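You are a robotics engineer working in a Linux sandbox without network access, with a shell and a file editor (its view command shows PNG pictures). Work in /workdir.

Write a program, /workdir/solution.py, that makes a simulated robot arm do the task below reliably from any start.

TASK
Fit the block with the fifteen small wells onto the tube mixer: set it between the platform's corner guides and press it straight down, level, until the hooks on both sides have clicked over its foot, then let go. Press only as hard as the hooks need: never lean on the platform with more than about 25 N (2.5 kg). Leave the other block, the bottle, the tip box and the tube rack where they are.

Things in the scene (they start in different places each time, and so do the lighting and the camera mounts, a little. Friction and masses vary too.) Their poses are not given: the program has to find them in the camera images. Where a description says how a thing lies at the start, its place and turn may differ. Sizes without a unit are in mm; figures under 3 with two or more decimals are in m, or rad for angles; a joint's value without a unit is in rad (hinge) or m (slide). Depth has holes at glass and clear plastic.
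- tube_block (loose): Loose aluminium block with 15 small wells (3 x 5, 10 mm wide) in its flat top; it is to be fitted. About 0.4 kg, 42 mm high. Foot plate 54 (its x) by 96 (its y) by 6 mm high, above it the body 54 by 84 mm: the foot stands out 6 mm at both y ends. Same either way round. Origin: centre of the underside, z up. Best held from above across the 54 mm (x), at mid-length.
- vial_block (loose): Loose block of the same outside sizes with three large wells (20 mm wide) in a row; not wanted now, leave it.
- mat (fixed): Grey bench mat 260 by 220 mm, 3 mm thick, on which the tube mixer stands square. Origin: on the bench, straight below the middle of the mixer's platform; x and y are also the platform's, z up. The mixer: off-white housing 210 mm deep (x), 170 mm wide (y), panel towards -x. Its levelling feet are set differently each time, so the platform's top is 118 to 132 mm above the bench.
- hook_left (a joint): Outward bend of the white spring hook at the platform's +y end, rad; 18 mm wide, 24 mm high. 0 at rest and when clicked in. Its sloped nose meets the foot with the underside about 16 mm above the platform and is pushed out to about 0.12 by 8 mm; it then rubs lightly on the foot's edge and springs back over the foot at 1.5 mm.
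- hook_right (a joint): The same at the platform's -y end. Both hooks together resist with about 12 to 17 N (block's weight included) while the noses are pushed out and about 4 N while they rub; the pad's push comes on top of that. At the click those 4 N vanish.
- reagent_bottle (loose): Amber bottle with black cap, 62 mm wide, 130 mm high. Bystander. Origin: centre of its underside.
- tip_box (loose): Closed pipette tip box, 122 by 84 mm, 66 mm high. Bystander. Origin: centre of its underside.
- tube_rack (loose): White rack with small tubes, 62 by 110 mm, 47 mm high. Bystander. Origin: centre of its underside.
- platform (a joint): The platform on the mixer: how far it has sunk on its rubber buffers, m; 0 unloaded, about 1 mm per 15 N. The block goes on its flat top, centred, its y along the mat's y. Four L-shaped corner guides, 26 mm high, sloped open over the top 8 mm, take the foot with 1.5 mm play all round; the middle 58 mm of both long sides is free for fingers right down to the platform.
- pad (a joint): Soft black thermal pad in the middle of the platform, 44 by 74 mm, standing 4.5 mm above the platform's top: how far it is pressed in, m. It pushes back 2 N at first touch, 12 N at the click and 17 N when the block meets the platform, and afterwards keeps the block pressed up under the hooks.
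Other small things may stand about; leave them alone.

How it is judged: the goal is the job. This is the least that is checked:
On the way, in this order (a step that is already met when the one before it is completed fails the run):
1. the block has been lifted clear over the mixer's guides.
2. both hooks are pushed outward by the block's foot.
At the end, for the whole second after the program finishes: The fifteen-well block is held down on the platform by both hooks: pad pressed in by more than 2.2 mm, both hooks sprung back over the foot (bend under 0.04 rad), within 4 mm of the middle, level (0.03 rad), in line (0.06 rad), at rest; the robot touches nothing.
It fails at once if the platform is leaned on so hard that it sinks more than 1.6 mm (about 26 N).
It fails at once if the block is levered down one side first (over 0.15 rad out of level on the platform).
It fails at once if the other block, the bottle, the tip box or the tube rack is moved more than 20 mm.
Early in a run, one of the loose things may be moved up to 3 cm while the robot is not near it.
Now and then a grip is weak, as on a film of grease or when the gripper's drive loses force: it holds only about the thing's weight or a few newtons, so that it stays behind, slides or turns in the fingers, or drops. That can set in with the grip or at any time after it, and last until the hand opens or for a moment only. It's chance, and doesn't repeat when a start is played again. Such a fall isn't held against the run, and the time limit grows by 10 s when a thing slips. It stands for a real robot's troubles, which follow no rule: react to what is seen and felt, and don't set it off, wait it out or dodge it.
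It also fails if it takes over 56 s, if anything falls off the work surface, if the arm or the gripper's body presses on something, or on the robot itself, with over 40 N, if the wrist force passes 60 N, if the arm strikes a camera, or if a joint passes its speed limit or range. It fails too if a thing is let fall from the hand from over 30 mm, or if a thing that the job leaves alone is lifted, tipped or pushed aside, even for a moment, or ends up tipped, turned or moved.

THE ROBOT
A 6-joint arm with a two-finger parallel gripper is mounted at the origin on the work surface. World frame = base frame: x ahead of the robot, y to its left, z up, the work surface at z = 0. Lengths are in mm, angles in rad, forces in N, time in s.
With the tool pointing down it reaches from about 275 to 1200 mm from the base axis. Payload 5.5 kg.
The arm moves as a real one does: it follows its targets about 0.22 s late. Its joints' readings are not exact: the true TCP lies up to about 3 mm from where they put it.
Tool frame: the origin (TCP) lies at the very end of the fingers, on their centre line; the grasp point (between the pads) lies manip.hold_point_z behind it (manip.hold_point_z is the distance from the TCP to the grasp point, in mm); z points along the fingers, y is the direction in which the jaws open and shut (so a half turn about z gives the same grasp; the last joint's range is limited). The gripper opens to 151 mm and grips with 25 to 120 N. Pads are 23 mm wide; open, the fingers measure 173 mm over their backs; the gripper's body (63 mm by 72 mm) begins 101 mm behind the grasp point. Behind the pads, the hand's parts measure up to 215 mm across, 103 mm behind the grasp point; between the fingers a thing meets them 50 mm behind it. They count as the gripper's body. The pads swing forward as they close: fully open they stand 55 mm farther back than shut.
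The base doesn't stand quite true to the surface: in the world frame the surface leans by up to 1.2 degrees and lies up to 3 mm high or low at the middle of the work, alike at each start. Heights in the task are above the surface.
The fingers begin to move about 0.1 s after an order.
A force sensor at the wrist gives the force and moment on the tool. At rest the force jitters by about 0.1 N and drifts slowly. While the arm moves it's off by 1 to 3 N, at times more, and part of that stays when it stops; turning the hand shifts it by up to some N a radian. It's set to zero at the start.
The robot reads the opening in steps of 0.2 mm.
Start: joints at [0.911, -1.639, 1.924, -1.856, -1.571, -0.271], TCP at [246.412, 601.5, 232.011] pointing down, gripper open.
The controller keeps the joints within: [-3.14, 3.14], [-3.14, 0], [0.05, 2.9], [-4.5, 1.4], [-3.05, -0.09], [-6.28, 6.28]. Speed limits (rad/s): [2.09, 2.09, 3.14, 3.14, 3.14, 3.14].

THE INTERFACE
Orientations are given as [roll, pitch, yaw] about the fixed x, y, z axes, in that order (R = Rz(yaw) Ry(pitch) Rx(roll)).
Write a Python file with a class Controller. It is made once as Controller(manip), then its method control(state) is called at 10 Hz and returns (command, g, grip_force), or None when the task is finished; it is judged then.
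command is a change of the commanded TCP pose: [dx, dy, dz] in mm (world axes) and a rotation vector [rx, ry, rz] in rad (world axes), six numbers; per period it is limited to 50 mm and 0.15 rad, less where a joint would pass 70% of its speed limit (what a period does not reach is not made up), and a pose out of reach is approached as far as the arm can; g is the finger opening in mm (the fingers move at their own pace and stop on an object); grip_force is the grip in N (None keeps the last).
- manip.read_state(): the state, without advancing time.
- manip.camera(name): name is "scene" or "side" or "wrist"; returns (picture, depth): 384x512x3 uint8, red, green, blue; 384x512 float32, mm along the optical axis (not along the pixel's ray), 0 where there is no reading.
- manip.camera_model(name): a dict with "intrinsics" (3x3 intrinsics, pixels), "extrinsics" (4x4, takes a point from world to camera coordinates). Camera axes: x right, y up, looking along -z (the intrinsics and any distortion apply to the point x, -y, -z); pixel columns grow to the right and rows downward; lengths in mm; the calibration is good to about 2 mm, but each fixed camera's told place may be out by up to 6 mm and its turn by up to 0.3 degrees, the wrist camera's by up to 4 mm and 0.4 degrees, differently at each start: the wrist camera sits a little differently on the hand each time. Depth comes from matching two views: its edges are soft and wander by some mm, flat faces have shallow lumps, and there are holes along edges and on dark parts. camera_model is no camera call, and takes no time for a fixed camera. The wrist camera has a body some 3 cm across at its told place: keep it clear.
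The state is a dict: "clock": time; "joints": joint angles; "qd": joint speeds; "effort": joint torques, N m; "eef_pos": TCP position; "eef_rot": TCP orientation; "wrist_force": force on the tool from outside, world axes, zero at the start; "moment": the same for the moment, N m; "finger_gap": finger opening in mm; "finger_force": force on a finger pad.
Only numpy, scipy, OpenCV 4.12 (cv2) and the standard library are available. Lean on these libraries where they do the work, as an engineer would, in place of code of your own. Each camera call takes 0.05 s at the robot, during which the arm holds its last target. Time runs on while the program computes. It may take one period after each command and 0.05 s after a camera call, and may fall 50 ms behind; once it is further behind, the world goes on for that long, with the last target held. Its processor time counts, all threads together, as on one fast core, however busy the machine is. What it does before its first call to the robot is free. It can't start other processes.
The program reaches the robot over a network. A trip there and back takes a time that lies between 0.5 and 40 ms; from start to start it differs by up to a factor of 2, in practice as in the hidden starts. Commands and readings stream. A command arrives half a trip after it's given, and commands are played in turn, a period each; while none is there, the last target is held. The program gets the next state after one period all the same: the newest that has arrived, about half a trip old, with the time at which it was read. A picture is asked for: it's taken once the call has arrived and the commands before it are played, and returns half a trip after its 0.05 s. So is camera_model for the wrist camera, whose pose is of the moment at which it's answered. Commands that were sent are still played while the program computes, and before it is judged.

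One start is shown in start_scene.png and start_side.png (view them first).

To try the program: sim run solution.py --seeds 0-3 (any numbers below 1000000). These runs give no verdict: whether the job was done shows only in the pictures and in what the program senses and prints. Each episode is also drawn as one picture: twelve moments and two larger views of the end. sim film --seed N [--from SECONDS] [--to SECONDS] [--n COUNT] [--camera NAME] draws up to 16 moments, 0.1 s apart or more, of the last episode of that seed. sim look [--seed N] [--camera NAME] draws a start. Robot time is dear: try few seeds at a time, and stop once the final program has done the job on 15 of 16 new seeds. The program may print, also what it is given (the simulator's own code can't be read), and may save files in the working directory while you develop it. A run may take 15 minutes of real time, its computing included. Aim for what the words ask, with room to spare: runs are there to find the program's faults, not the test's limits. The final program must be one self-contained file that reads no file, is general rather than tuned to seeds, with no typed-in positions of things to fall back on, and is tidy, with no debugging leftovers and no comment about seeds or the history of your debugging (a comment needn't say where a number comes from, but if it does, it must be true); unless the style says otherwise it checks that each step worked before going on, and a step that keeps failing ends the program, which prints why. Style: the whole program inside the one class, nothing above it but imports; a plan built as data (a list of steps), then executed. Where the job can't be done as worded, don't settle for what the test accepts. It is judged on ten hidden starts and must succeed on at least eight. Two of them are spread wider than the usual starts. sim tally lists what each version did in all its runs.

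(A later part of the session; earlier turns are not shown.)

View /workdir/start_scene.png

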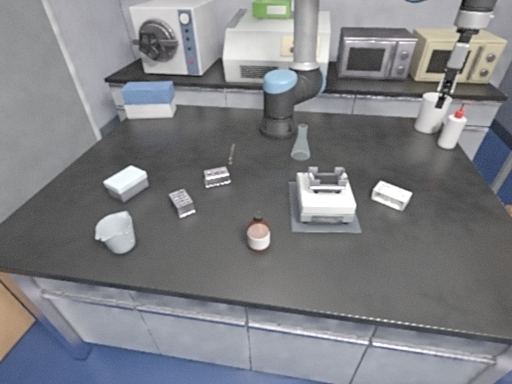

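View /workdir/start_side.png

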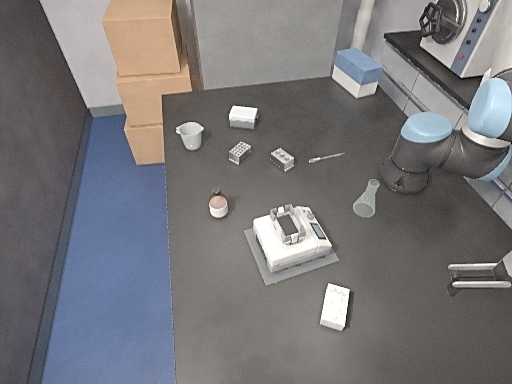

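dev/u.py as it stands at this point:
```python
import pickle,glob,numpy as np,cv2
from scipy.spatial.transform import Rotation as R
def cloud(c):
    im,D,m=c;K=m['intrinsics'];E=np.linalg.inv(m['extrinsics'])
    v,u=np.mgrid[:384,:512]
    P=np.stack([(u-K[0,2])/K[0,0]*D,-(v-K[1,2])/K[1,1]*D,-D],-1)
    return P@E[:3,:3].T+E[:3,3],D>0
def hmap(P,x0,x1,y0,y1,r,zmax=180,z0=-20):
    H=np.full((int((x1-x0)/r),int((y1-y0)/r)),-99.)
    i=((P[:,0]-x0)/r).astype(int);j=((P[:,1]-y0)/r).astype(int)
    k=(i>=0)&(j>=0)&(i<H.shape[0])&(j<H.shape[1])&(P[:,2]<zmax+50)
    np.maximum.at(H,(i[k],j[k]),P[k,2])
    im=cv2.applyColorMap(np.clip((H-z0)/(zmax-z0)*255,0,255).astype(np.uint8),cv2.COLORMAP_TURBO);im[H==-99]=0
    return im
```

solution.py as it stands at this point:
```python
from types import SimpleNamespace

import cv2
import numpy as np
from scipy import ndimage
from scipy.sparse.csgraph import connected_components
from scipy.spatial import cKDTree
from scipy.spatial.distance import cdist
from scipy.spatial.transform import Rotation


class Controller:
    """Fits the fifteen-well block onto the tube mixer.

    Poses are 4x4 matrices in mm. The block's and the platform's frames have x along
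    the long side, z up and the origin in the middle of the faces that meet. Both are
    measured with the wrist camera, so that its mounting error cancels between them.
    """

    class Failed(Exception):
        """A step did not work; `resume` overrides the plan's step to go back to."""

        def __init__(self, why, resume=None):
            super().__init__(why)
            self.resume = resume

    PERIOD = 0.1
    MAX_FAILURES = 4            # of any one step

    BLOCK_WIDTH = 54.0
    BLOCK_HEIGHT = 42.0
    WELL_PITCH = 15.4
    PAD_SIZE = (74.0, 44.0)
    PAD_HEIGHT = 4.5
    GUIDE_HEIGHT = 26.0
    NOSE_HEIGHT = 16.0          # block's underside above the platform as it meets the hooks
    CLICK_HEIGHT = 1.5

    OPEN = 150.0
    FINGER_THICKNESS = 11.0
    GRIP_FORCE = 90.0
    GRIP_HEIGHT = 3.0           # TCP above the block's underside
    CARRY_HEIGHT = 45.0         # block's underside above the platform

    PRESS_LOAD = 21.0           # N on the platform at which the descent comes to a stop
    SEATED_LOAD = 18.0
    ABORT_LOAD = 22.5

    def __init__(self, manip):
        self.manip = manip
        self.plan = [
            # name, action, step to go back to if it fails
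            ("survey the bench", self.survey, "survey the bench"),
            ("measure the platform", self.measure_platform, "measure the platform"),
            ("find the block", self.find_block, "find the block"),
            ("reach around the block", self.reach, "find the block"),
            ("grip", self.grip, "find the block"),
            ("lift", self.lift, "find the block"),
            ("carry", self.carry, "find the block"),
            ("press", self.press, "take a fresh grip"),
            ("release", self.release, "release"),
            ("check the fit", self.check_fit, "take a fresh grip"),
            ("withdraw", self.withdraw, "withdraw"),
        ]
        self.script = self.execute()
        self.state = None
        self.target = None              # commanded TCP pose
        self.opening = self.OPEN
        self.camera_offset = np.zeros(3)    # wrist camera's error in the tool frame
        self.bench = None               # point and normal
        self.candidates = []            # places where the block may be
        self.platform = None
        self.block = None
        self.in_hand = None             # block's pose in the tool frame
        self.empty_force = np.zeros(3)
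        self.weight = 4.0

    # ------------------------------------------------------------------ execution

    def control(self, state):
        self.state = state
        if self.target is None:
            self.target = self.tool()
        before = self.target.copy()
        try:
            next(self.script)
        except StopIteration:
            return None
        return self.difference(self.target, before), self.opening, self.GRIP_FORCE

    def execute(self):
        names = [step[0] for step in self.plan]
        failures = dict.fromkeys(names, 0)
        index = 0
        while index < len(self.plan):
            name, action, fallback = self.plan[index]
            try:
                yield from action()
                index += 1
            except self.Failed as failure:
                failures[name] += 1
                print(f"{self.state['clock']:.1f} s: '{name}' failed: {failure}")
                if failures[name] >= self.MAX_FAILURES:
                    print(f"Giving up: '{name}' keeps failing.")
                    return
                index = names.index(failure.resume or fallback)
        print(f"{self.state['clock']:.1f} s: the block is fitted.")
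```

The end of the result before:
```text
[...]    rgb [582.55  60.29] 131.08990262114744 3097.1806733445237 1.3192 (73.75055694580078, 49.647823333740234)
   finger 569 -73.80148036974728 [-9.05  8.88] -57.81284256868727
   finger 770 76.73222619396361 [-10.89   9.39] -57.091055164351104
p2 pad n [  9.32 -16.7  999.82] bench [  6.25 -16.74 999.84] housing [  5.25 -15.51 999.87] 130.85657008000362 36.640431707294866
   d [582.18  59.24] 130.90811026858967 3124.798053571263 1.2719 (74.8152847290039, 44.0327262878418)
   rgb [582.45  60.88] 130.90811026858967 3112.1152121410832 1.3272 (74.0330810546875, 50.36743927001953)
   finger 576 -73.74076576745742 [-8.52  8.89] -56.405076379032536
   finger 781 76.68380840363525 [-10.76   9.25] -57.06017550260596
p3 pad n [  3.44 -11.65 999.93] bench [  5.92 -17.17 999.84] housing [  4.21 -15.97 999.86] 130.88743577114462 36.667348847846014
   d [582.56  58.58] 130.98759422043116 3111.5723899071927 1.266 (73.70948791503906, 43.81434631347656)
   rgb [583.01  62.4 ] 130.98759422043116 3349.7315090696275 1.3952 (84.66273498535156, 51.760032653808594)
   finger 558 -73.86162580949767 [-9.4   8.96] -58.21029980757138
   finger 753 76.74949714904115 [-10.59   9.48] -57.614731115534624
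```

```bash
cd /workdir; python3 - <<'E'
s=open('solution.py').read()
s=s.replace('''            ("press", self.press, "take a fresh grip"),
            ("release", self.release, "release"),
            ("check the fit", self.check_fit, "take a fresh grip"),
''','''            ("press", self.press, "find the block"),
            ("release", self.release, "release"),
            ("check the fit", self.check_fit, "find the block"),
''')
s=s.replace('''        try:
            next(self.script)
        except StopIteration:
            return None
        return self.difference(self.target, before), self.opening, self.GRIP_FORCE
''','''        try:
            trim = next(self.script)
        except StopIteration:
            return None
        command = self.difference(self.target, before)
        return command if trim is None else command + trim, self.opening, self.GRIP_FORCE
''')
s=s.replace("from scipy.spatial import cKDTree\n","")
s=s.replace("""        self.camera_offset = np.zeros(3)    # wrist camera's error in the tool frame
""","""        self.jaw_centre = 0.0           # tool y at which the wrist camera sees the jaws' middle
""")
s=s.replace("""        self.empty_force = np.zeros(3)
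        self.weight = 4.0
""","""        self.grasp = None               # place along the block and finger opening
        self.free_force = np.zeros(3)   # wrist force with the block hanging free
        self.weight = 4.0
""")
s+='''
    # ---------------------------------------------------------------------- steps

    def survey(self):
        """Roughly locate the platform and everything block-like with the fixed cameras."""
        yield
        self.bench, heights = self.height_map()
        platforms = [r for r in self.rectangles((heights > 116) & (heights < 170))
                     if 95 < r.length < 160 and 60 < r.width < 125]
        if not platforms:
            raise self.Failed("no mixer platform in the fixed cameras' pictures")
        best = min(platforms, key=lambda r: abs(r.length - 118) + abs(r.width - 78))
        self.platform = self.facing(self.above_bench(best.centre, 125.0, best.yaw), self.tool())
        self.candidates = self.block_candidates(heights)

    def measure_platform(self):
        self.opening = self.OPEN
        yield from self.travel(self.platform @ self.hand(x=-20.0, z=20.0))
        yield from self.settle()
        view = self.view("wrist")
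        self.jaw_centre = self.see_jaw_centre(view)
        self.platform = self.see_platform(view)

    def find_block(self):
        """Look from where the hand is if it has had the block, then over each likely place."""
        if self.block is not None:
            yield from self.release()
            if self.sight_block():
                return
            yield from self.move(self.raised(self.target))
            self.opening = self.OPEN
            yield from self.settle()
            if self.sight_block():
                return
            self.candidates = self.block_candidates(self.height_map()[1]) + [self.platform[:2, 3]]
        for place in self.candidates:
            spot = self.platform @ self.hand(z=self.CARRY_HEIGHT)
            spot[:2, 3] = place
            yield from self.travel(spot)
            yield from self.settle()
            if self.sight_block():
                return
        raise self.Failed("no upright fifteen-well block in sight")

    def reach(self):
        """Bring the fingers down beside the block, with a second look from close by."""
        shift, self.opening = self.grasp
        grasp = self.hand(x=shift, z=self.GRIP_HEIGHT) @ self.pose([0, -self.jaw_centre, 0])
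        if np.linalg.norm(self.difference(self.block @ grasp, self.target)[:2]) > 3.0:
            yield from self.travel(self.block @ self.pose([0, 0, 50.0]) @ grasp)
            yield from self.settle()
            seen = self.see_block(self.view("wrist"))
            if seen is None or np.linalg.norm(seen[:3, 3] - self.block[:3, 3]) > 8.0:
                raise self.Failed("the block is not where it was seen")
            self.block = self.facing(seen, self.target)
        rest = self.state["wrist_force"].copy()
        start = self.target
        for _ in self.chain(self.move(self.block @ grasp, speed=60.0), self.settle()):
            yield
            if np.linalg.norm(self.state["wrist_force"] - rest) > 10.0:
                yield from self.move(start)
                raise self.Failed("the fingers met something on the way down")

    def grip(self):
        """Close slowly: the pads swing forward and would otherwise punch the block down."""
        self.free_force = self.state["wrist_force"] - [0, 0, self.weight]
        while self.opening > self.BLOCK_WIDTH - 6.0:
            self.opening -= 4.0 if self.opening > self.BLOCK_WIDTH + 6.0 else 2.0
            yield
        self.opening = self.BLOCK_WIDTH - 14.0
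        yield from self.wait(0.4)
        if not self.jaws_on_block():
            raise self.Failed(f"the fingers closed to {self.state['finger_gap']:.1f} mm")
        self.in_hand = self.see_in_hand()
        if self.in_hand is None:
            raise self.Failed("the block is not between the fingers")
        self.block = self.tool() @ self.in_hand

    def lift(self):
        """Lift a little and make sure that the block comes along."""
        if self.in_guides(self.block):
            return
        gripped_at = self.target
        yield from self.move(self.pose([0, 0, 12.0]) @ gripped_at, speed=40.0)
        yield from self.settle()
        held = self.see_in_hand()
        if held is None or self.slipped(held, 1.5, 0.03):
            yield from self.set_down(gripped_at)
            raise self.Failed("the block did not come up with the hand")
        self.weight = np.clip(self.free_force[2] + self.weight - self.force()[2], 3.0, 5.0)

    def carry(self):
        """Bring the block level and square to just above the guides."""
        if self.in_guides(self.block):
            return
        hover = self.platform @ self.pose([0, 0, self.CARRY_HEIGHT])
        yield from self.holding(self.travel(hover @ np.linalg.inv(self.in_hand), speed=220.0))
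        for _ in range(3):
            yield from self.holding(self.settle())
            held = self.see_in_hand()
            if held is None or self.slipped(held, 22.0, 0.35):
                yield from self.put_back()
                raise self.Failed("the block has shifted too far in the fingers")
            steady = not self.slipped(held, 1.0, 0.02)
            self.in_hand = held
            if steady:
                break
            yield from self.holding(self.move(hover @ np.linalg.inv(held), speed=60.0))
        entry = self.platform @ self.pose([0, 0, self.GUIDE_HEIGHT + 4.0])
        yield from self.holding(self.chain(
            self.move(entry @ np.linalg.inv(self.in_hand), speed=40.0), self.settle()))
        self.free_force = self.force()

    def press(self):
        """Descend at a pace set by the load, giving way sideways, until past the click."""
        to_platform, to_tool = np.linalg.inv(self.platform), np.linalg.inv(self.in_hand)
        axes = self.platform[:3, :3]
        start = to_platform @ self.target @ self.in_hand
        place = start[:3, 3].copy()
        turn = Rotation.from_matrix(start[:3, :3]).as_rotvec()
        first_height = max(place[2], 2.0)
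        heights = []
        while True:
            self.block = self.tool() @ self.in_hand
            height = (to_platform @ self.block)[2, 3]
            force = (self.state["wrist_force"] - self.free_force) @ axes
            load = force[2]
            heights.append(height)
            stalled = len(heights) > 15 and heights[-15] - height < 0.2
            if not self.jaws_on_block():
                raise self.Failed("the block has left the fingers")
            if height < self.CLICK_HEIGHT - 0.7 and load > self.SEATED_LOAD:
                break
            if height < -1.5:
                raise self.Failed("the block slides in the fingers")
            if stalled or load > self.ABORT_LOAD:
                if height < self.PAD_HEIGHT:
                    break
                yield from self.move(self.platform @ self.pose([0, 0, self.CARRY_HEIGHT - height])
                                     @ to_platform @ self.target, speed=40.0)
                self.block = self.target @ self.in_hand
                raise self.Failed(f"the block jams {height:.1f} mm above the platform", "carry")

            if height > self.NOSE_HEIGHT + 2.0:
                speed = min(0.8 * (10.0 - load), 8.0)
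            elif height > self.CLICK_HEIGHT + 1.0:
                speed = min(0.45 * (self.PRESS_LOAD - load), 5.0)
            else:
                speed = min(0.3 * (self.PRESS_LOAD - load), 2.5)
            place[2] -= speed * self.PERIOD
            place[:2] += np.clip(0.04 * (force[:2] - np.clip(force[:2], -2.0, 2.0)), -0.4, 0.4)
            tilt = np.clip((height - 1.0) / (first_height - 1.0), 0.0, 1.0)
            self.target = self.platform @ self.pose(place, turn * [tilt, tilt, 1.0]) @ to_tool

            # The arm bends under load: trim out all of that but the part along the descent.
            error = self.difference(self.target, self.tool())
            error[:3] -= axes[:, 2] * (error[:3] @ axes[:, 2])
            yield 0.15 * error
        yield from self.move(self.pose(3.0 * axes[:, 2]) @ self.target)

    def release(self):
        wide = self.grasp[1]
        self.opening = max(self.opening, min(self.state["finger_gap"], wide))
        while self.opening < wide:
            self.opening = min(self.opening + 5.0, wide)
            yield
        yield from self.settle()
        if self.state["finger_gap"] < self.BLOCK_WIDTH + 2.0:
            raise self.Failed("the fingers did not open", "release")

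    def check_fit(self):
        """Unless both hooks hold it, the pad pushes the block up or out of level."""
        yield
        seen = self.see_block(self.view("wrist"))
        if seen is None:
            raise self.Failed("the block is not in sight")
        seat = np.linalg.inv(self.platform) @ seen
        tilt = np.hypot(*seat[:2, 2])
        if not self.in_guides(seen) or seat[2, 3] > self.CLICK_HEIGHT + 0.8 or tilt > 0.02:
            raise self.Failed(f"the block stands {seat[2, 3]:.1f} mm high, "
                              f"{tilt:.3f} rad out of level")

    def withdraw(self):
        yield from self.move(self.pose(70.0 * self.platform[:3, 2]) @ self.target, speed=90.0)
        yield from self.settle()

    # ------------------------------------------------------------ handling the block

    def sight_block(self):
        """Look for the block with the wrist camera and, if it is there, plan the grasp."""
        view = self.view("wrist")
        seen = self.see_block(view)
        if seen is None:
            return False
        self.block = self.facing(seen, self.target)
        if self.in_guides(self.block):
            self.grasp = 0.0, self.BLOCK_WIDTH + 14.0
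        else:
            self.grasp = self.plan_grasp(view)
        return True

    def plan_grasp(self, view):
        """Place along the block and opening that keep the fingers off its neighbours."""
        points = view.points[view.valid]
        on_hand = self.transform(np.linalg.inv(self.tool()), points)[:, 2] < 0.0
        x, y, z = self.transform(np.linalg.inv(self.block), points[~on_hand]).T
        side = np.abs(y) - self.BLOCK_WIDTH / 2
        near = (z > 30.0) & (z < 70.0) & (side > 5.0) & (side < 40.0)

        def play(shift):
            gaps = np.sort(side[near & (np.abs(x - shift) < 17.0)])
            gap = gaps[5] if len(gaps) > 5 else np.inf
            return min((gap - self.FINGER_THICKNESS) / 2, 9.0)

        shift = max((0.0, -6.0, 6.0, -12.0, 12.0), key=lambda s: min(play(s), 5.0) - 0.1 * abs(s))
        return shift, self.BLOCK_WIDTH + 2 * max(play(shift), 2.5)

    def jaws_on_block(self):
        return abs(self.state["finger_gap"] - self.BLOCK_WIDTH) < 4.0

    def slipped(self, held, distance, angle):
        change = self.difference(held, self.in_hand)
        return np.linalg.norm(change[:3]) > distance or np.linalg.norm(change[3:]) > angle

    def in_guides(self, block):
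        seat = np.linalg.inv(self.platform) @ block
        return (np.hypot(*seat[:2, 3]) < 5.0 and seat[2, 3] < self.NOSE_HEIGHT + 3.0
                and abs(seat[0, 0]) > np.cos(0.15) and seat[2, 2] > np.cos(0.15))

    def holding(self, motion):
        """Run a motion, but stop as soon as the block has left the fingers."""
        for _ in motion:
            yield
            if not self.jaws_on_block():
                yield from self.settle()
                raise self.Failed("the block has dropped")

    def set_down(self, goal):
        """Lower the hand towards `goal` until the block is borne from below."""
        hanging = self.force()[2]
        for _ in self.move(goal, speed=15.0):
            yield
            if self.state["wrist_force"][2] > hanging + 6.0:
                break

    def put_back(self):
        """Return the block to where it was picked up."""
        goal = self.block @ np.linalg.inv(self.in_hand)
        yield from self.holding(self.travel(self.pose([0, 0, 45.0]) @ goal, speed=220.0))
        yield from self.settle()
        yield from self.set_down(goal)

    # --------------------------------------------------------------------- motion

    def wait(self, seconds):
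        for _ in range(round(seconds / self.PERIOD)):
            yield

    def settle(self):
        yield from self.wait(0.3)
        for _ in range(12):
            if np.abs(self.state["qd"]).max() < 0.004:
                return
            yield

    def move(self, goal, speed=300.0, turn_rate=0.8):
        """Straight move with a smooth start and stop, at the given mean speeds."""
        start = self.target
        step = self.difference(goal, start)
        distance = np.linalg.norm(step[:3])
        duration = max(distance / speed, np.sqrt(distance / 300.0),
                       np.linalg.norm(step[3:]) / turn_rate)
        count = int(duration / self.PERIOD) + 1
        for share in (1 - np.cos(np.pi * np.arange(1, count + 1) / count)) / 2:
            self.target = self.pose(start[:3, 3] + share * step[:3], share * step[3:])
            self.target[:3, :3] = self.target[:3, :3] @ start[:3, :3]
            yield

    def travel(self, goal, speed=280.0):
        """Up to a clear height, across, and down; straight there if it is very near."""
        step = self.difference(goal, self.target)
        if np.linalg.norm(step[:2]) > 15.0 or np.linalg.norm(step[3:]) > 0.2:
            yield from self.move(self.raised(self.target), speed)
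            yield from self.move(self.raised(goal), speed)
        yield from self.move(goal, speed)

    def raised(self, pose):
        pose = pose.copy()
        pose[2, 3] = max(pose[2, 3], self.platform[2, 3] + self.CARRY_HEIGHT)
        return pose

    @staticmethod
    def chain(*motions):
        for motion in motions:
            yield from motion

    def force(self):
        return self.manip.read_state()["wrist_force"].copy()

    def tool(self):
        turn = Rotation.from_euler("xyz", self.state["eef_rot"])
        return self.pose(self.state["eef_pos"], turn.as_rotvec())

    # ----------------------------------------------------------------- perception

    def view(self, name):
        """A depth picture as world points; holes take their nearest reading."""
        depth = self.manip.camera(name)[1]
        model = self.manip.camera_model(name)
        self.state = self.manip.read_state()
        valid = depth > 0
        if name == "wrist":
            depth = depth[tuple(ndimage.distance_transform_edt(
                ~valid, return_distances=False, return_indices=True))]
        (fx, _, cx), (_, fy, cy), _ = model["intrinsics"]
        camera = np.linalg.inv(model["extrinsics"])
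        rows, columns = np.indices(depth.shape)
        rays = np.dstack([(columns - cx) / fx, (cy - rows) / fy, -np.ones(depth.shape)])
        rays = (rays.reshape(-1, 3) @ camera[:3, :3].T).reshape(rays.shape)
        return SimpleNamespace(origin=camera[:3, 3], rays=rays, valid=valid, pixel=depth / fx,
                               points=camera[:3, 3] + rays * depth[..., None])

    def height_map(self):
        """The bench plane, and heights above it on a 4 mm grid from x = 0, y = -1000."""
        heights = np.zeros((250, 500), np.float32)
        planes = []
        for name in ("scene", "side"):
            view = self.view(name)
            points = view.points[view.valid]
            reach = np.hypot(points[:, 0], points[:, 1])
            points = points[(reach > 220) & (reach < 995) & (points[:, 0] > 100)]
            centre, normal = self.fit_plane(points[np.abs(points[:, 2]) < 25][::9], (10, 5, 3))
            planes.append((centre, normal))
            above = (points - centre) @ normal
            keep = (above > 15) & (above < 200)
            cells = ((points[keep, :2] + [0, 1000]) / 4).astype(int)
            np.maximum.at(heights, tuple(cells.T), above[keep].astype(np.float32))
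        return np.mean(planes, axis=0), ndimage.grey_closing(heights, size=2)

    @staticmethod
    def rectangles(mask):
        """Bounding rectangles of the solid patches in a mask on the height map."""
        mask = cv2.morphologyEx(mask.astype(np.uint8), cv2.MORPH_OPEN, np.ones((5, 5)))
        found = []
        for outline in cv2.findContours(mask, cv2.RETR_EXTERNAL, cv2.CHAIN_APPROX_SIMPLE)[0]:
            corners = (outline[:, 0, ::-1] + 0.5) * 4 - [0, 1000]
            centre, (a, b), angle = cv2.minAreaRect(corners.astype(np.float32))
            found.append(SimpleNamespace(centre=np.array(centre), length=max(a, b), width=min(a, b),
                                         yaw=np.radians(angle if a > b else angle + 90)))
        return found

    def block_candidates(self, heights):
        """Places of things about as high as a block, the likeliest first."""
        taller = ndimage.binary_dilation(ndimage.binary_opening(heights > 56), iterations=2)
        patches = [r for r in self.rectangles((heights > 33) & (heights < 56) & ~taller)
                   if r.length > 45 and r.width > 28]

        def misfit(patch):
            row, column = ((patch.centre + [0, 1000]) / 4).astype(int)
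            top = np.percentile(heights[row - 6:row + 7, column - 6:column + 7], 70)
            return (abs(top - self.BLOCK_HEIGHT)
                    + 0.05 * (abs(patch.length - 86) + abs(patch.width - 54)))

        return [patch.centre for patch in sorted(patches, key=misfit)]

    def see_jaw_centre(self, view):
        """Midway between the open pads' inner faces, as the wrist camera sees them."""
        x, y, z = self.transform(np.linalg.inv(self.tool()), view.points[view.valid]).T
        pads = (np.abs(x) < 16) & (np.abs(z + 74) < 10) & (np.abs(np.abs(y) - self.OPEN / 2) < 8)
        faces = y[pads & (y < 0)], y[pads & (y > 0)]
        return np.mean([np.median(f) for f in faces]) if min(map(len, faces)) > 50 else 0.0

    def see_platform(self, view):
        """The platform's pose from the outline of its raised pad."""
        x, y, z = np.moveaxis(self.transform(np.linalg.inv(self.platform), view.points), -1, 0)
        radius = np.hypot(x, y)
        bench = view.points[view.valid & (np.abs(z + 125) < 25) & (radius < 400)]
        middle = view.points[(radius < 15) & (np.abs(z) < 25)]
        if len(bench) < 2000 or len(middle) < 100:
            raise self.Failed("the platform is not under the hand", "survey the bench")
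        normal = self.fit_plane(bench[::7], (6, 3, 2))[1]
        level = view.points @ normal
        top = np.percentile(middle @ normal, 60)
        mask = (np.abs(level - top) < self.PAD_HEIGHT / 2) & (radius < 70)
        mask = cv2.morphologyEx(mask.astype(np.uint8), cv2.MORPH_OPEN, np.ones((7, 7)))
        outlines = cv2.findContours(mask, cv2.RETR_EXTERNAL, cv2.CHAIN_APPROX_NONE)[0]
        if not outlines:
            raise self.Failed("no pad in sight", "survey the bench")
        outline = max(outlines, key=cv2.contourArea)
        top = np.median(level[cv2.fillPoly(np.zeros_like(mask), [outline], 1) > 0])
        # The mask takes in half of the pad's near wall; a plane a quarter down evens that out.
        edge = self.on_plane(view, view.rays[outline[:, 0, 1], outline[:, 0, 0]],
                             normal, top - self.PAD_HEIGHT / 4)
        frame = self.frame(edge.mean(axis=0), self.platform[:3, 0], normal)
        flat = self.transform(np.linalg.inv(frame), edge)[:, :2].astype(np.float32)
        size = sorted(cv2.minAreaRect(flat)[1], reverse=True)
        if np.abs(np.subtract(size, self.PAD_SIZE)).max() > 5.0:
            raise self.Failed(f"the pad measures {size[0]:.0f} by {size[1]:.0f} mm",
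                              "survey the bench")
        m = cv2.moments(flat)
        yaw = np.arctan2(2 * m["mu11"], m["mu20"] - m["mu02"]) / 2
        return frame @ self.pose([m["m10"] / m["m00"], m["m01"] / m["m00"],
                                  -0.75 * self.PAD_HEIGHT], [0, 0, yaw])

    def see_block(self, view):
        """The block's pose from its grid of wells, or None if it is not in the picture."""
        z = view.points[..., 2].astype(np.float32)
        sunk = cv2.morphologyEx(z, cv2.MORPH_BLACKHAT, np.ones((23, 23), np.uint8))
        pixels = self.well_pixels(view, sunk > 5.0)
        if len(pixels) < 6:
            return None
        rows, columns = np.round(pixels).astype(int).T
        pits = view.points[rows, columns]
        pits[:, 2] += sunk[rows, columns]
        groups = connected_components(cdist(pits, pits) < 1.7 * self.WELL_PITCH)[1]
        for group in np.flatnonzero(np.bincount(groups) >= 6):
            block = self.fit_wells(view, pits[groups == group], sunk < 1.5)
            if block is not None:
                return block
        return None

    def fit_wells(self, view, pits, unsunk):
        """Fit the top face around a group of pits, then the 3 x 5 grid to the wells in it."""
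        centre, normal = self.fit_plane(pits, ())
        near = np.linalg.norm(view.points - centre, axis=-1) < 70.0
        face = view.points[near & unsunk & view.valid]
        face = face[(cdist(face, pits).min(axis=1) < 11.0)]
        if len(face) < 100:
            return None
        centre, normal = self.fit_plane(face, (3.0, 1.5, 1.0))
        top = centre @ normal
        pixels = self.well_pixels(view, view.points @ normal < top - 2.0)
        if len(pixels) < 9:
            return None
        rays = np.column_stack([ndimage.map_coordinates(view.rays[..., i], pixels.T, order=1)
                                for i in range(3)])
        # The mask leaves out 2 mm of each well's far wall; a plane 1 mm down evens that out.
        wells = self.on_plane(view, rays, normal, top - 1.0)
        frame = self.frame(centre, self.target[:3, 0], normal)
        wells = self.transform(np.linalg.inv(frame), wells)[:, :2] @ [1, 1j]
        wells = wells[np.abs(wells) < 55.0]

        links = wells[:, None] - wells
        adjacent = np.abs(np.abs(links) - self.WELL_PITCH) < 2.0
        wells = wells[adjacent.any(axis=1)]
        if len(wells) < 9:
            return None
        step = self.WELL_PITCH * np.exp(1j * np.angle(np.sum(links[adjacent] ** 4)) / 4)
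        cells = np.round((wells - wells[np.argmin(np.abs(wells))]) / step)
        if np.ptp(cells.real) < np.ptp(cells.imag):
            cells = cells * 1j
        if (np.ptp(cells.real), np.ptp(cells.imag)) != (4, 2):
            return None
        cells -= complex(cells.real.min() + 2, cells.imag.min() + 1)
        design = np.column_stack([np.ones(len(cells)), cells])
        good = np.ones(len(cells), bool)
        for tolerance in (1.5, 0.8, 0.8):
            middle, step = np.linalg.lstsq(design[good], wells[good], rcond=None)[0]
            good = np.abs(design @ [middle, step] - wells) < tolerance
            if good.sum() < 7:
                return None
        return frame @ self.pose([middle.real, middle.imag, -self.BLOCK_HEIGHT],
                                 [0, 0, np.angle(step)])

    @staticmethod
    def well_pixels(view, mask):
        """Row and column of each blob in the mask with the size and shape of a small well."""
        _, _, stats, centres = cv2.connectedComponentsWithStats(mask.astype(np.uint8), connectivity=4)
        centres, stats = centres[1:, ::-1], stats[1:]
        scale = view.pixel[tuple(np.round(centres).astype(int).T)]
        area = stats[:, cv2.CC_STAT_AREA] * scale ** 2
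        extent = stats[:, [cv2.CC_STAT_WIDTH, cv2.CC_STAT_HEIGHT]].max(axis=1) * scale
        return centres[(area > 35.0) & (area < 150.0) & (extent < 16.5)]

    def see_in_hand(self):
        """The block's pose in the tool frame, or None if it is not between the fingers."""
        seen = self.see_block(self.view("wrist"))
        if seen is None:
            return None
        held = np.linalg.inv(self.tool()) @ self.facing(seen, self.tool())
        return held if np.linalg.norm(held[:3, 3]) < 45.0 else None

    # ------------------------------------------------------------------- geometry

    @staticmethod
    def pose(position, rotation_vector=(0.0, 0.0, 0.0)):
        pose = np.eye(4)
        pose[:3, :3] = Rotation.from_rotvec(rotation_vector).as_matrix()
        pose[:3, 3] = position
        return pose

    @staticmethod
    def frame(origin, heading, normal):
        """Pose with z along `normal` and x as near to `heading` as can be."""
        y = np.cross(normal, heading)
        y /= np.linalg.norm(y)
        pose = np.eye(4)
        pose[:3] = np.column_stack([np.cross(y, normal), y, normal / np.linalg.norm(normal), origin])
        return pose

    def hand(self, x=0.0, z=0.0):
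        """Tool pose in a thing's frame: pointing down, jaws across its width."""
        return self.pose([x, 0.0, z], [np.pi, 0.0, 0.0])

    def above_bench(self, place, height, yaw):
        centre, normal = self.bench
        z = centre[2] - (place - centre[:2]) @ normal[:2] / normal[2] + height
        return self.frame([*place, z], [np.cos(yaw), np.sin(yaw), 0.0], normal)

    def facing(self, pose, reference):
        """The pose or its half turn, whichever has its x nearer to the reference's."""
        if pose[:3, 0] @ reference[:3, 0] >= 0:
            return pose
        return pose @ self.pose([0, 0, 0], [0, 0, np.pi])

    @staticmethod
    def difference(goal, start):
        """Translation and rotation vector that take `start` to `goal`."""
        turn = Rotation.from_matrix(goal[:3, :3] @ start[:3, :3].T)
        return np.concatenate([goal[:3, 3] - start[:3, 3], turn.as_rotvec()])

    @staticmethod
    def transform(pose, points):
        return (points.reshape(-1, 3) @ pose[:3, :3].T + pose[:3, 3]).reshape(points.shape)

    @staticmethod
    def on_plane(view, rays, normal, level):
        return view.origin + rays * ((level - view.origin @ normal) / (rays @ normal))[:, None]

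    @staticmethod
    def fit_plane(points, tolerances):
        """Centre and upward normal, refitted to the points within each tolerance in turn."""
        inliers = points
        for tolerance in (*tolerances, np.inf):
            centre = inliers.mean(axis=0)
            normal = np.linalg.eigh(np.cov(inliers.T))[1][:, 0]
            close = np.abs((points - centre) @ normal) < tolerance
            if close.sum() >= 3:
                inliers = points[close]
        return centre, normal if normal[2] > 0 else -normal
'''
open('solution.py','w').write(s)
E
cat > dev/tail.py <<'E'

import pickle,time,os
np.set_printoptions(precision=2,suppress=True,linewidth=160)
Base=Controller
class Spy:
    def __init__(s,m,log): s.m=m;s.log=log
    def camera(s,n):
        r=s.m.camera(n);s.last=r;return r
    def camera_model(s,n):
        m=s.m.camera_model(n);s.log['cam'].append((n,s.last[0],s.last[1],m,s.m.read_state()));return m
    def read_state(s): return s.m.read_state()
class Controller(Base):
    def __init__(s,m):
        s.log={'cam':[],'tr':[]};s.step=''
        super().__init__(Spy(m,s.log))
        def wrap(name,a):
            def g():
                s.step=name;s.t0=s.state['clock'];s.log.setdefault('steps',[]).append((name,s.t0))
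                yield from a()
                if name=='measure the platform':print('plat',s.platform[:3,3],s.platform[:2,2]*1e3,'jaw %.2f'%s.jaw_centre,'cands',np.round(s.candidates).tolist())
                if name=='find the block':print('%.1f'%s.state['clock'],'block',s.block[:3,3],s.block[:2,2],np.array(s.grasp))
            return g
        s.plan=[(n,wrap(n,a),f) for n,a,f in s.plan]
        s.tag='%d'%(time.time()*1000%1e8)+'_%d'%os.getpid()
    def see_in_hand(s):
        h=super().see_in_hand()
        print('%.1f'%s.state['clock'],s.step,'in hand',None if h is None else (h[:3,3],s.difference(h,s.hand())[3:]*1e3),'ff %.0f'%s.state['finger_force'])
        return h
    def see_block(s,v):
        b=super().see_block(v)
        if s.step=='check the fit' and b is not None:
            q=np.linalg.inv(s.platform)@s.facing(b,s.platform);print('SEAT',q[:3,3],s.difference(q,np.eye(4))[3:]*1e3)
        return b
    def control(s,st):
        r=super().control(st)
        row=None
        if s.in_hand is not None:
            s2=s.state;s.state=st;q=np.linalg.inv(s.platform)@s.tool()@s.in_hand;s.state=s2
            row=np.r_[q[:3,3],(st['wrist_force']-s.free_force)@s.platform[:3,:3],st['moment']@s.platform[:3,:3],st['finger_gap'],st['finger_force']]
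        s.log['tr'].append((s.step,st,row))
        if r is None:
            pr=[w for n,_,w in s.log['tr'] if n=='press' or n=='release']
            if pr:
                pr=np.array(pr);print('press: max load %.1f, max nose %.1f, min h %.2f, lateral'%(pr[:,5].max(),pr[pr[:,2]>5,5].max(),pr[:,2].min()),abs(pr[:,3:5]).max(0),'W %.1f'%s.weight)
            print('log',s.tag,[(n[:5],round(t,1)) for n,t in s.log['steps']])
            s.log['platform']=s.platform
            pickle.dump(s.log,open('/workdir/data/r_%s.pkl'%s.tag,'wb'))
        return r
E
cat > dev/run.sh <<'E'
cd /workdir; cat solution.py dev/tail.py $2 > dev/traced.py; sim run dev/traced.py --seeds $1
E
cat > dev/tr.py <<'E'
from u import *
import sys,os
np.set_printoptions(precision=2,suppress=True,linewidth=160)
f=sorted(glob.glob('data/r_%s*.pkl'%sys.argv[1]),key=os.path.getmtime)[-1]
d=pickle.load(open(f,'rb'))
for n,st,row in d['tr']:
    if float(sys.argv[2])<=st['clock']<=float(sys.argv[3]): print('%.2f'%st['clock'],n[:6],' '.join('%6.2f'%x for x in (row if row is not None else np.r_[st['eef_pos'],st['wrist_force'],st['finger_gap']])))
E
bash dev/run.sh 0; python3 dev/tr.py "" 15 60
```

```text
seed 0: ran (27.89 s)
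  peaks (forces smoothed over 0.04 s; joint_speed as a share of its limit): {'wrist_N': 14.09, 'joint_speed': 0.4}
  printed:
    plat [582.97  58.84 126.3 ] [  6.02 -16.7 ] jaw 1.45 cands [[487.0, -190.0], [645.0, -300.0], [432.0, 510.0]]
    7.6 block [ 653.61 -319.99   -4.95] [ 0.01 -0.02] [ 0. 72.]
    12.3 grip in hand (array([-0.05,  1.31,  3.87]), array([-4.17, -1.76,  2.64])) ff 93
    13.2 lift in hand (array([-0.08,  1.28,  3.88]), array([-4.16, -1.27, -0.5 ])) ff 95
    16.5 carry in hand (array([-0.04,  1.34,  3.91]), array([-4.23, -1.45,  0.3 ])) ff 95
    SEAT [0.15 0.43 1.76] [ 2.44 -0.05 -4.2 ]
    26.6 s: the block is fitted.
    press: max load 18.4, max nose 12.8, min h -0.94, lateral [2.51 4.63] W 4.6
    log 14773529_3612 [('surve', 0.0), ('measu', 0.2), ('find ', 3.7), ('reach', 7.6), ('grip', 10.9), ('lift', 12.3), ('carry', 13.2), ('press', 17.4), ('relea', 24.2), ('check', 25.0), ('withd', 25.2)]
seed 0 drawn, picture: /workdir/pics/film_10_0.png
1 run
15.01 carry -207.73 -108.09  46.60  -1.38   0.27  -1.14  -0.09   0.11   0.01  51.84  94.59
15.11 carry -178.88 -93.40  46.37   0.62   0.79   0.27  -0.07   0.05   0.00  51.84  94.60
15.21 carry -149.82 -78.50  46.09  -0.24   0.50  -0.38  -0.05   0.02   0.01  51.84  94.60
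15.31 carry -121.45 -63.90  45.81   0.15   1.41  -1.34  -0.02  -0.04   0.00  51.84  94.60
15.41 carry -94.63 -50.03  45.61  -0.10   0.04   0.66  -0.01  -0.08   0.01  51.84  94.60
15.51 carry -70.14 -37.16  45.30   0.48   0.43  -0.45   0.01  -0.11  -0.00  51.84  94.60
15.61 carry -48.75 -25.88  45.08   0.85  -0.34  -0.43   0.03  -0.16  -0.00  51.84  94.60
15.71 carry -31.06 -16.43  44.89   1.04   0.08   0.13   0.05  -0.19  -0.01  51.84  94.59
15.81 carry -17.59  -9.19  44.74   1.14   0.82  -0.30   0.07  -0.19  -0.01  51.84  94.59
15.91 carry  -8.69  -4.38  44.66   1.48   0.48  -1.05   0.04  -0.18   0.01  51.84  94.59
16.01 carry  -3.90  -1.75  44.62   0.52   0.81  -0.19  -0.00  -0.08   0.01  51.84  94.60
16.11 carry  -1.67  -0.53  44.60   0.21   0.38  -0.49  -0.03  -0.01  -0.01  51.84  94.59
16.21 carry  -0.72   0.01  44.57  -0.11   0.23  -0.71  -0.04   0.02  -0.01  51.84  94.59
16.31 carry  -0.32   0.23  44.57  -0.21   0.28  -0.51  -0.06   0.03   0.00  51.84  94.59
16.41 carry  -0.14   0.28  44.54  -0.18   0.39  -0.49  -0.05   0.04  -0.00  51.84  94.59
16.59 carry  -0.04   0.33  44.50  -0.13   0.32  -0.52  -0.08   0.03  -0.00  51.84  94.59
16.69 carry  -0.03   0.27  43.85   0.09   0.65  -0.19  -0.06   0.04  -0.01  51.84  94.58
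16.79 carry  -0.02   0.24  41.56  -0.04   0.20  -0.36  -0.07   0.04  -0.00  51.84  94.58
16.89 carry  -0.02   0.28  37.72  -0.06  -0.36  -0.45  -0.07   0.03   0.00  51.84  94.59
16.99 carry  -0.04   0.39  33.94  -0.16   0.10  -0.82  -0.06   0.03  -0.00  51.84  94.59
17.09 carry  -0.04   0.45  31.55   0.01   0.17  -0.43  -0.06   0.03  -0.00  51.84  94.58
17.19 carry  -0.03   0.46  30.39  -0.01   0.21  -0.64  -0.07   0.02   0.01  51.84  94.58
17.29 carry  -0.04   0.42  29.92  -0.16   0.25  -0.63  -0.07   0.04  -0.01  51.84  94.58
17.39 press  -0.02   0.41  29.71   0.00   0.00   0.00  -0.06   0.04  -0.02  51.84  94.58
17.49 press  -0.03   0.39  29.62  -0.07   0.13  -0.06  -0.07   0.05  -0.00  51.84  94.58
17.59 press  -0.03   0.35  29.36   0.12   0.20  -0.18  -0.07   0.05  -0.01  51.84  94.58
17.69 press  -0.02   0.32  28.83   0.05   0.39  -0.14  -0.06   0.05  -0.00  51.84  94.58
17.79 press  -0.01   0.29  28.14   0.07   0.27   0.02  -0.06   0.04   0.01  51.84  94.58
17.89 press  -0.01   0.24  27.40   0.50   0.21  -0.06  -0.07   0.04   0.00  51.84  94.58
17.99 press  -0.01   0.19  26.61   0.25   0.24   0.07  -0.06   0.04  -0.01  51.84  94.58
18.09 press  -0.01   0.15  25.81   0.07   0.25   0.22  -0.06   0.03   0.01  51.84  94.58
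18.19 press  -0.01   0.13  25.02  -0.15   0.24  -0.08  -0.07   0.04   0.01  51.84  94.58
18.29 press  -0.01   0.08  24.23   0.09  -0.06   0.03  -0.07   0.04   0.00  51.84  94.58
18.39 press  -0.01   0.05  23.44   0.06   0.07   0.23  -0.07   0.05  -0.00  51.84  94.58
18.49 press  -0.01   0.03  22.66   0.10   0.07   0.10  -0.06   0.03  -0.01  51.84  94.58
18.59 press  -0.01   0.02  21.87   0.18   0.31   0.31  -0.06   0.03  -0.00  51.84  94.58
18.69 press  -0.00   0.01  21.07   0.12   0.27  -0.07  -0.07   0.03  -0.00  51.84  94.58
18.79 press   0.00   0.01  20.29   0.19   0.11   0.10  -0.06   0.04  -0.00  51.84  94.58
18.89 press  -0.00   0.00  19.50   0.17  -0.04   0.08  -0.08   0.05   0.00  51.84  94.58
18.99 press  -0.01   0.00  18.70  -0.12   0.02  -0.02  -0.07   0.04   0.00  51.84  94.58
19.09 press  -0.00   0.00  17.92  -0.11   0.06  -0.18  -0.05   0.04  -0.00  51.84  94.58
19.19 press   0.00  -0.00  17.14   0.50   0.39   0.29  -0.07  -0.07  -0.01  51.84  94.57
19.29 press   0.04  -0.03  16.46   0.67   0.29   0.39  -0.05  -0.19  -0.01  51.84  94.56
19.39 press   0.07  -0.05  15.87   1.06   0.27   0.69  -0.05  -0.29  -0.00  51.84  94.54
19.49 press   0.09  -0.07  15.36   1.33   0.04   1.09  -0.05  -0.40  -0.00  51.84  94.53
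19.59 press   0.12  -0.09  14.87   1.91   0.13   1.38  -0.04  -0.54  -0.01  51.84  94.51
19.69 press   0.13  -0.11  14.38   1.94   0.15   1.88  -0.05  -0.60  -0.01  51.84  94.49
19.79 press   0.13  -0.15  13.94   2.06   0.36   2.49  -0.02  -0.62   0.00  51.84  94.47
19.89 press   0.12  -0.18  13.49   2.00   0.37   3.06  -0.02  -0.64  -0.00  51.84  94.47
19.99 press   0.12  -0.22  13.05   2.17   0.14   3.76  -0.01  -0.66  -0.00  51.84  94.52
20.09 press   0.12  -0.25  12.61   2.24   0.20   4.34   0.00  -0.69  -0.01  51.84  94.58
20.19 press   0.11  -0.29  12.18   2.25   0.26   5.20   0.01  -0.69  -0.01  51.84  94.65
20.29 press   0.10  -0.33  11.75   2.21   0.32   5.87   0.02  -0.69  -0.00  51.84  94.73
20.39 press   0.10  -0.36  11.31   2.18   0.31   6.75   0.03  -0.72  -0.01  51.84  94.81
20.49 press   0.11  -0.39  10.90   2.14   0.39   7.32   0.03  -0.71  -0.01  51.84  94.89
20.59 press   0.12  -0.42  10.48   2.31   0.06   8.33   0.05  -0.71  -0.00  51.84  94.98
20.69 press   0.11  -0.44  10.05   2.33   0.13   9.23   0.05  -0.73  -0.01  51.84  95.07
20.79 press   0.13  -0.47   9.64   2.22   0.37  10.27   0.07  -0.72  -0.02  51.84  95.17
20.89 press   0.14  -0.49   9.24   2.17   0.44  11.54   0.12  -0.72  -0.01  51.84  95.30
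20.99 press   0.15  -0.54   8.87   2.18   0.61  12.77   0.12  -0.71  -0.01  51.84  95.41
21.09 press   0.14  -0.36   8.25   2.51  -0.90   1.24  -0.39  -0.82  -0.03  51.84  94.54
21.19 press   0.09   0.26   7.23   2.22  -0.51   3.01  -0.27  -0.75  -0.01  51.84  94.42
21.29 press   0.10   0.39   6.73   2.46  -0.12   2.91  -0.17  -0.78  -0.01  51.84  94.41
21.39 press   0.11   0.44   6.25   2.29   0.16   3.12  -0.10  -0.77  -0.01  51.84  94.40
21.49 press   0.13   0.46   5.74   2.28   0.36   2.88  -0.05  -0.76   0.00  51.84  94.40
21.59 press   0.13   0.44   5.23   2.20   0.25   2.79  -0.01  -0.74  -0.03  51.84  94.40
21.69 press   0.15   0.39   4.76   2.04   1.46   4.60   0.41  -0.65   0.00  51.84  94.65
21.79 press   0.16   0.34   4.29   2.04   2.16   5.70   0.69  -0.58  -0.01  51.84  94.82
21.89 press   0.17   0.29   3.85   1.54   2.94   6.85   1.02  -0.54  -0.01  51.84  94.99
21.99 press   0.19   0.22   3.39   1.46   3.76   8.29   1.32  -0.50  -0.00  51.84  95.14
22.09 press   0.19   0.18   2.95   1.25   4.52   9.59   1.64  -0.42  -0.00  51.84  95.27
22.19 press   0.19   0.16   2.50   0.86   4.17   6.11   1.61   0.21   0.02  51.84  95.04
22.29 press   0.15   0.21   1.81   1.29   2.04   5.90   0.58  -0.48  -0.02  51.84  94.82
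22.39 press   0.17   0.20   1.46   1.21   3.49   9.20   1.19  -0.37   0.01  51.84  95.23
22.49 press   0.18   0.19   1.19   0.97   4.52  11.66   1.64  -0.28   0.00  51.84  95.49
22.59 press   0.18   0.20   0.94   0.82   4.63  12.64   1.70  -0.26  -0.01  51.84  95.60
22.69 press   0.18   0.21   0.73   0.68   4.38  13.13   1.62  -0.22   0.01  51.84  95.68
22.79 press   0.18   0.24   0.53   0.73   3.85  13.46   1.45  -0.19  -0.00  51.84  95.76
22.89 press   0.17   0.26   0.38   0.89   3.24  14.06   1.19  -0.19   0.01  51.84  95.84
22.99 press   0.18   0.28   0.24   0.70   2.78  14.37   0.96  -0.19   0.01  51.84  95.91
23.09 press   0.18   0.30   0.10   0.52   2.06  14.79   0.73  -0.17  -0.01  51.84  95.98
23.19 press   0.17   0.32  -0.03   0.48   1.66  15.14   0.53  -0.17   0.00  51.84  96.03
23.29 press   0.18   0.34  -0.17   0.63   1.23  15.49   0.38  -0.15   0.00  51.84  96.08
23.39 press   0.18   0.36  -0.29   0.54   0.99  15.71   0.23  -0.14   0.01  51.84  96.12
23.49 press   0.18   0.37  -0.43   0.70   0.65  16.17   0.13  -0.11  -0.00  51.84  96.15
23.59 press   0.19   0.39  -0.54   0.50   0.26  16.55   0.04  -0.12   0.01  51.84  96.17
23.69 press   0.18   0.39  -0.65   0.23   0.36  16.79  -0.05  -0.10  -0.01  51.84  96.19
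23.79 press   0.19   0.41  -0.75   0.38   0.03  17.04  -0.15  -0.10   0.00  51.84  96.21
23.89 press   0.18   0.42  -0.85   0.26  -0.14  17.37  -0.18  -0.07  -0.00  51.84  96.23
23.99 press   0.18   0.42  -0.92   0.16   0.10  18.24  -0.15  -0.03  -0.01  51.84  96.22
24.09 press   0.18   0.43  -0.94   0.19  -0.20  18.44  -0.25  -0.04  -0.00  51.84  96.24
24.19 releas   0.18   0.46  -0.63   0.43  -1.66  16.30  -0.83  -0.14  -0.00  51.84  96.38
24.29 releas   0.17   0.52   0.20   0.49  -2.66  14.07  -1.15  -0.18  -0.00  51.84  96.25
24.39 releas   0.08   1.43   0.18   0.15   0.65   4.16   0.01   0.04   0.02  56.83   0.00
24.49 releas   0.05   1.78   0.24   0.08   0.25   4.57  -0.06   0.03   0.01  61.82   0.00
24.59 releas   0.05   1.81   0.40   0.27   0.21   4.80  -0.03   0.03  -0.00  66.82   0.00
24.69 releas   0.05   1.82   0.47   0.21   0.32   4.57  -0.04   0.02   0.01  71.81   0.00
24.79 releas   0.05   1.81   0.52   0.13   0.36   4.53  -0.05   0.02  -0.01  72.00   0.00
24.89 releas   0.05   1.82   0.52   0.28   0.30   4.51  -0.05   0.05  -0.01  72.00   0.00
24.99 check    0.05   1.82   0.53   0.12   0.40   4.54  -0.05   0.02  -0.01  72.00   0.00
25.09 withdr   0.05   1.81   0.55   0.24   0.35   4.45  -0.05   0.03   0.02  72.00   0.00
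25.27 withdr   0.04   1.83   0.57   0.16   0.32   4.49  -0.05   0.03  -0.00  72.00   0.00
25.38 withdr   0.03   1.92   1.37   0.09   0.27   4.14  -0.06   0.04   0.01  72.00   0.00
25.48 withdr   0.02   1.96   4.54   0.24   0.06   3.49  -0.03   0.02  -0.01  72.00   0.00
25.57 withdr   0.03   1.95  11.06   0.00  -0.36   3.47  -0.06   0.02  -0.01  72.00   0.00
25.68 withdr   0.04   1.82  20.73   0.16   0.71   4.11  -0.06   0.04  -0.01  72.00   0.00
25.77 withdr   0.06   1.67  32.41   0.47   0.63   4.64  -0.05   0.04   0.00  72.00   0.00
25.88 withdr   0.07   1.55  44.46  -0.11   0.21   4.67  -0.06   0.02  -0.01  72.00   0.00
25.98 withdr   0.08   1.49  55.10   0.20   0.84   5.20  -0.05   0.03  -0.01  72.00   0.00
26.07 withdr   0.08   1.49  62.79  -0.13   0.19   5.37  -0.05   0.03   0.01  72.00   0.00
26.18 withdr   0.07   1.56  67.11   0.17   0.20   4.52  -0.05   0.02  -0.00  72.00   0.00
26.27 withdr   0.07   1.69  69.07   0.04   0.44   4.50  -0.05   0.03   0.00  72.00   0.00
26.38 withdr   0.06   1.77  69.91  -0.07   0.06   4.48  -0.05   0.05  -0.00  72.00   0.00
26.48 withdr   0.06   1.79  70.28  -0.06   0.27   4.37  -0.05   0.03  -0.01  72.00   0.00
26.57 withdr   0.06   1.81  70.43   0.04   0.20   4.39  -0.05   0.05  -0.01  72.00   0.00
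```

View /workdir/pics/film_10_0.png

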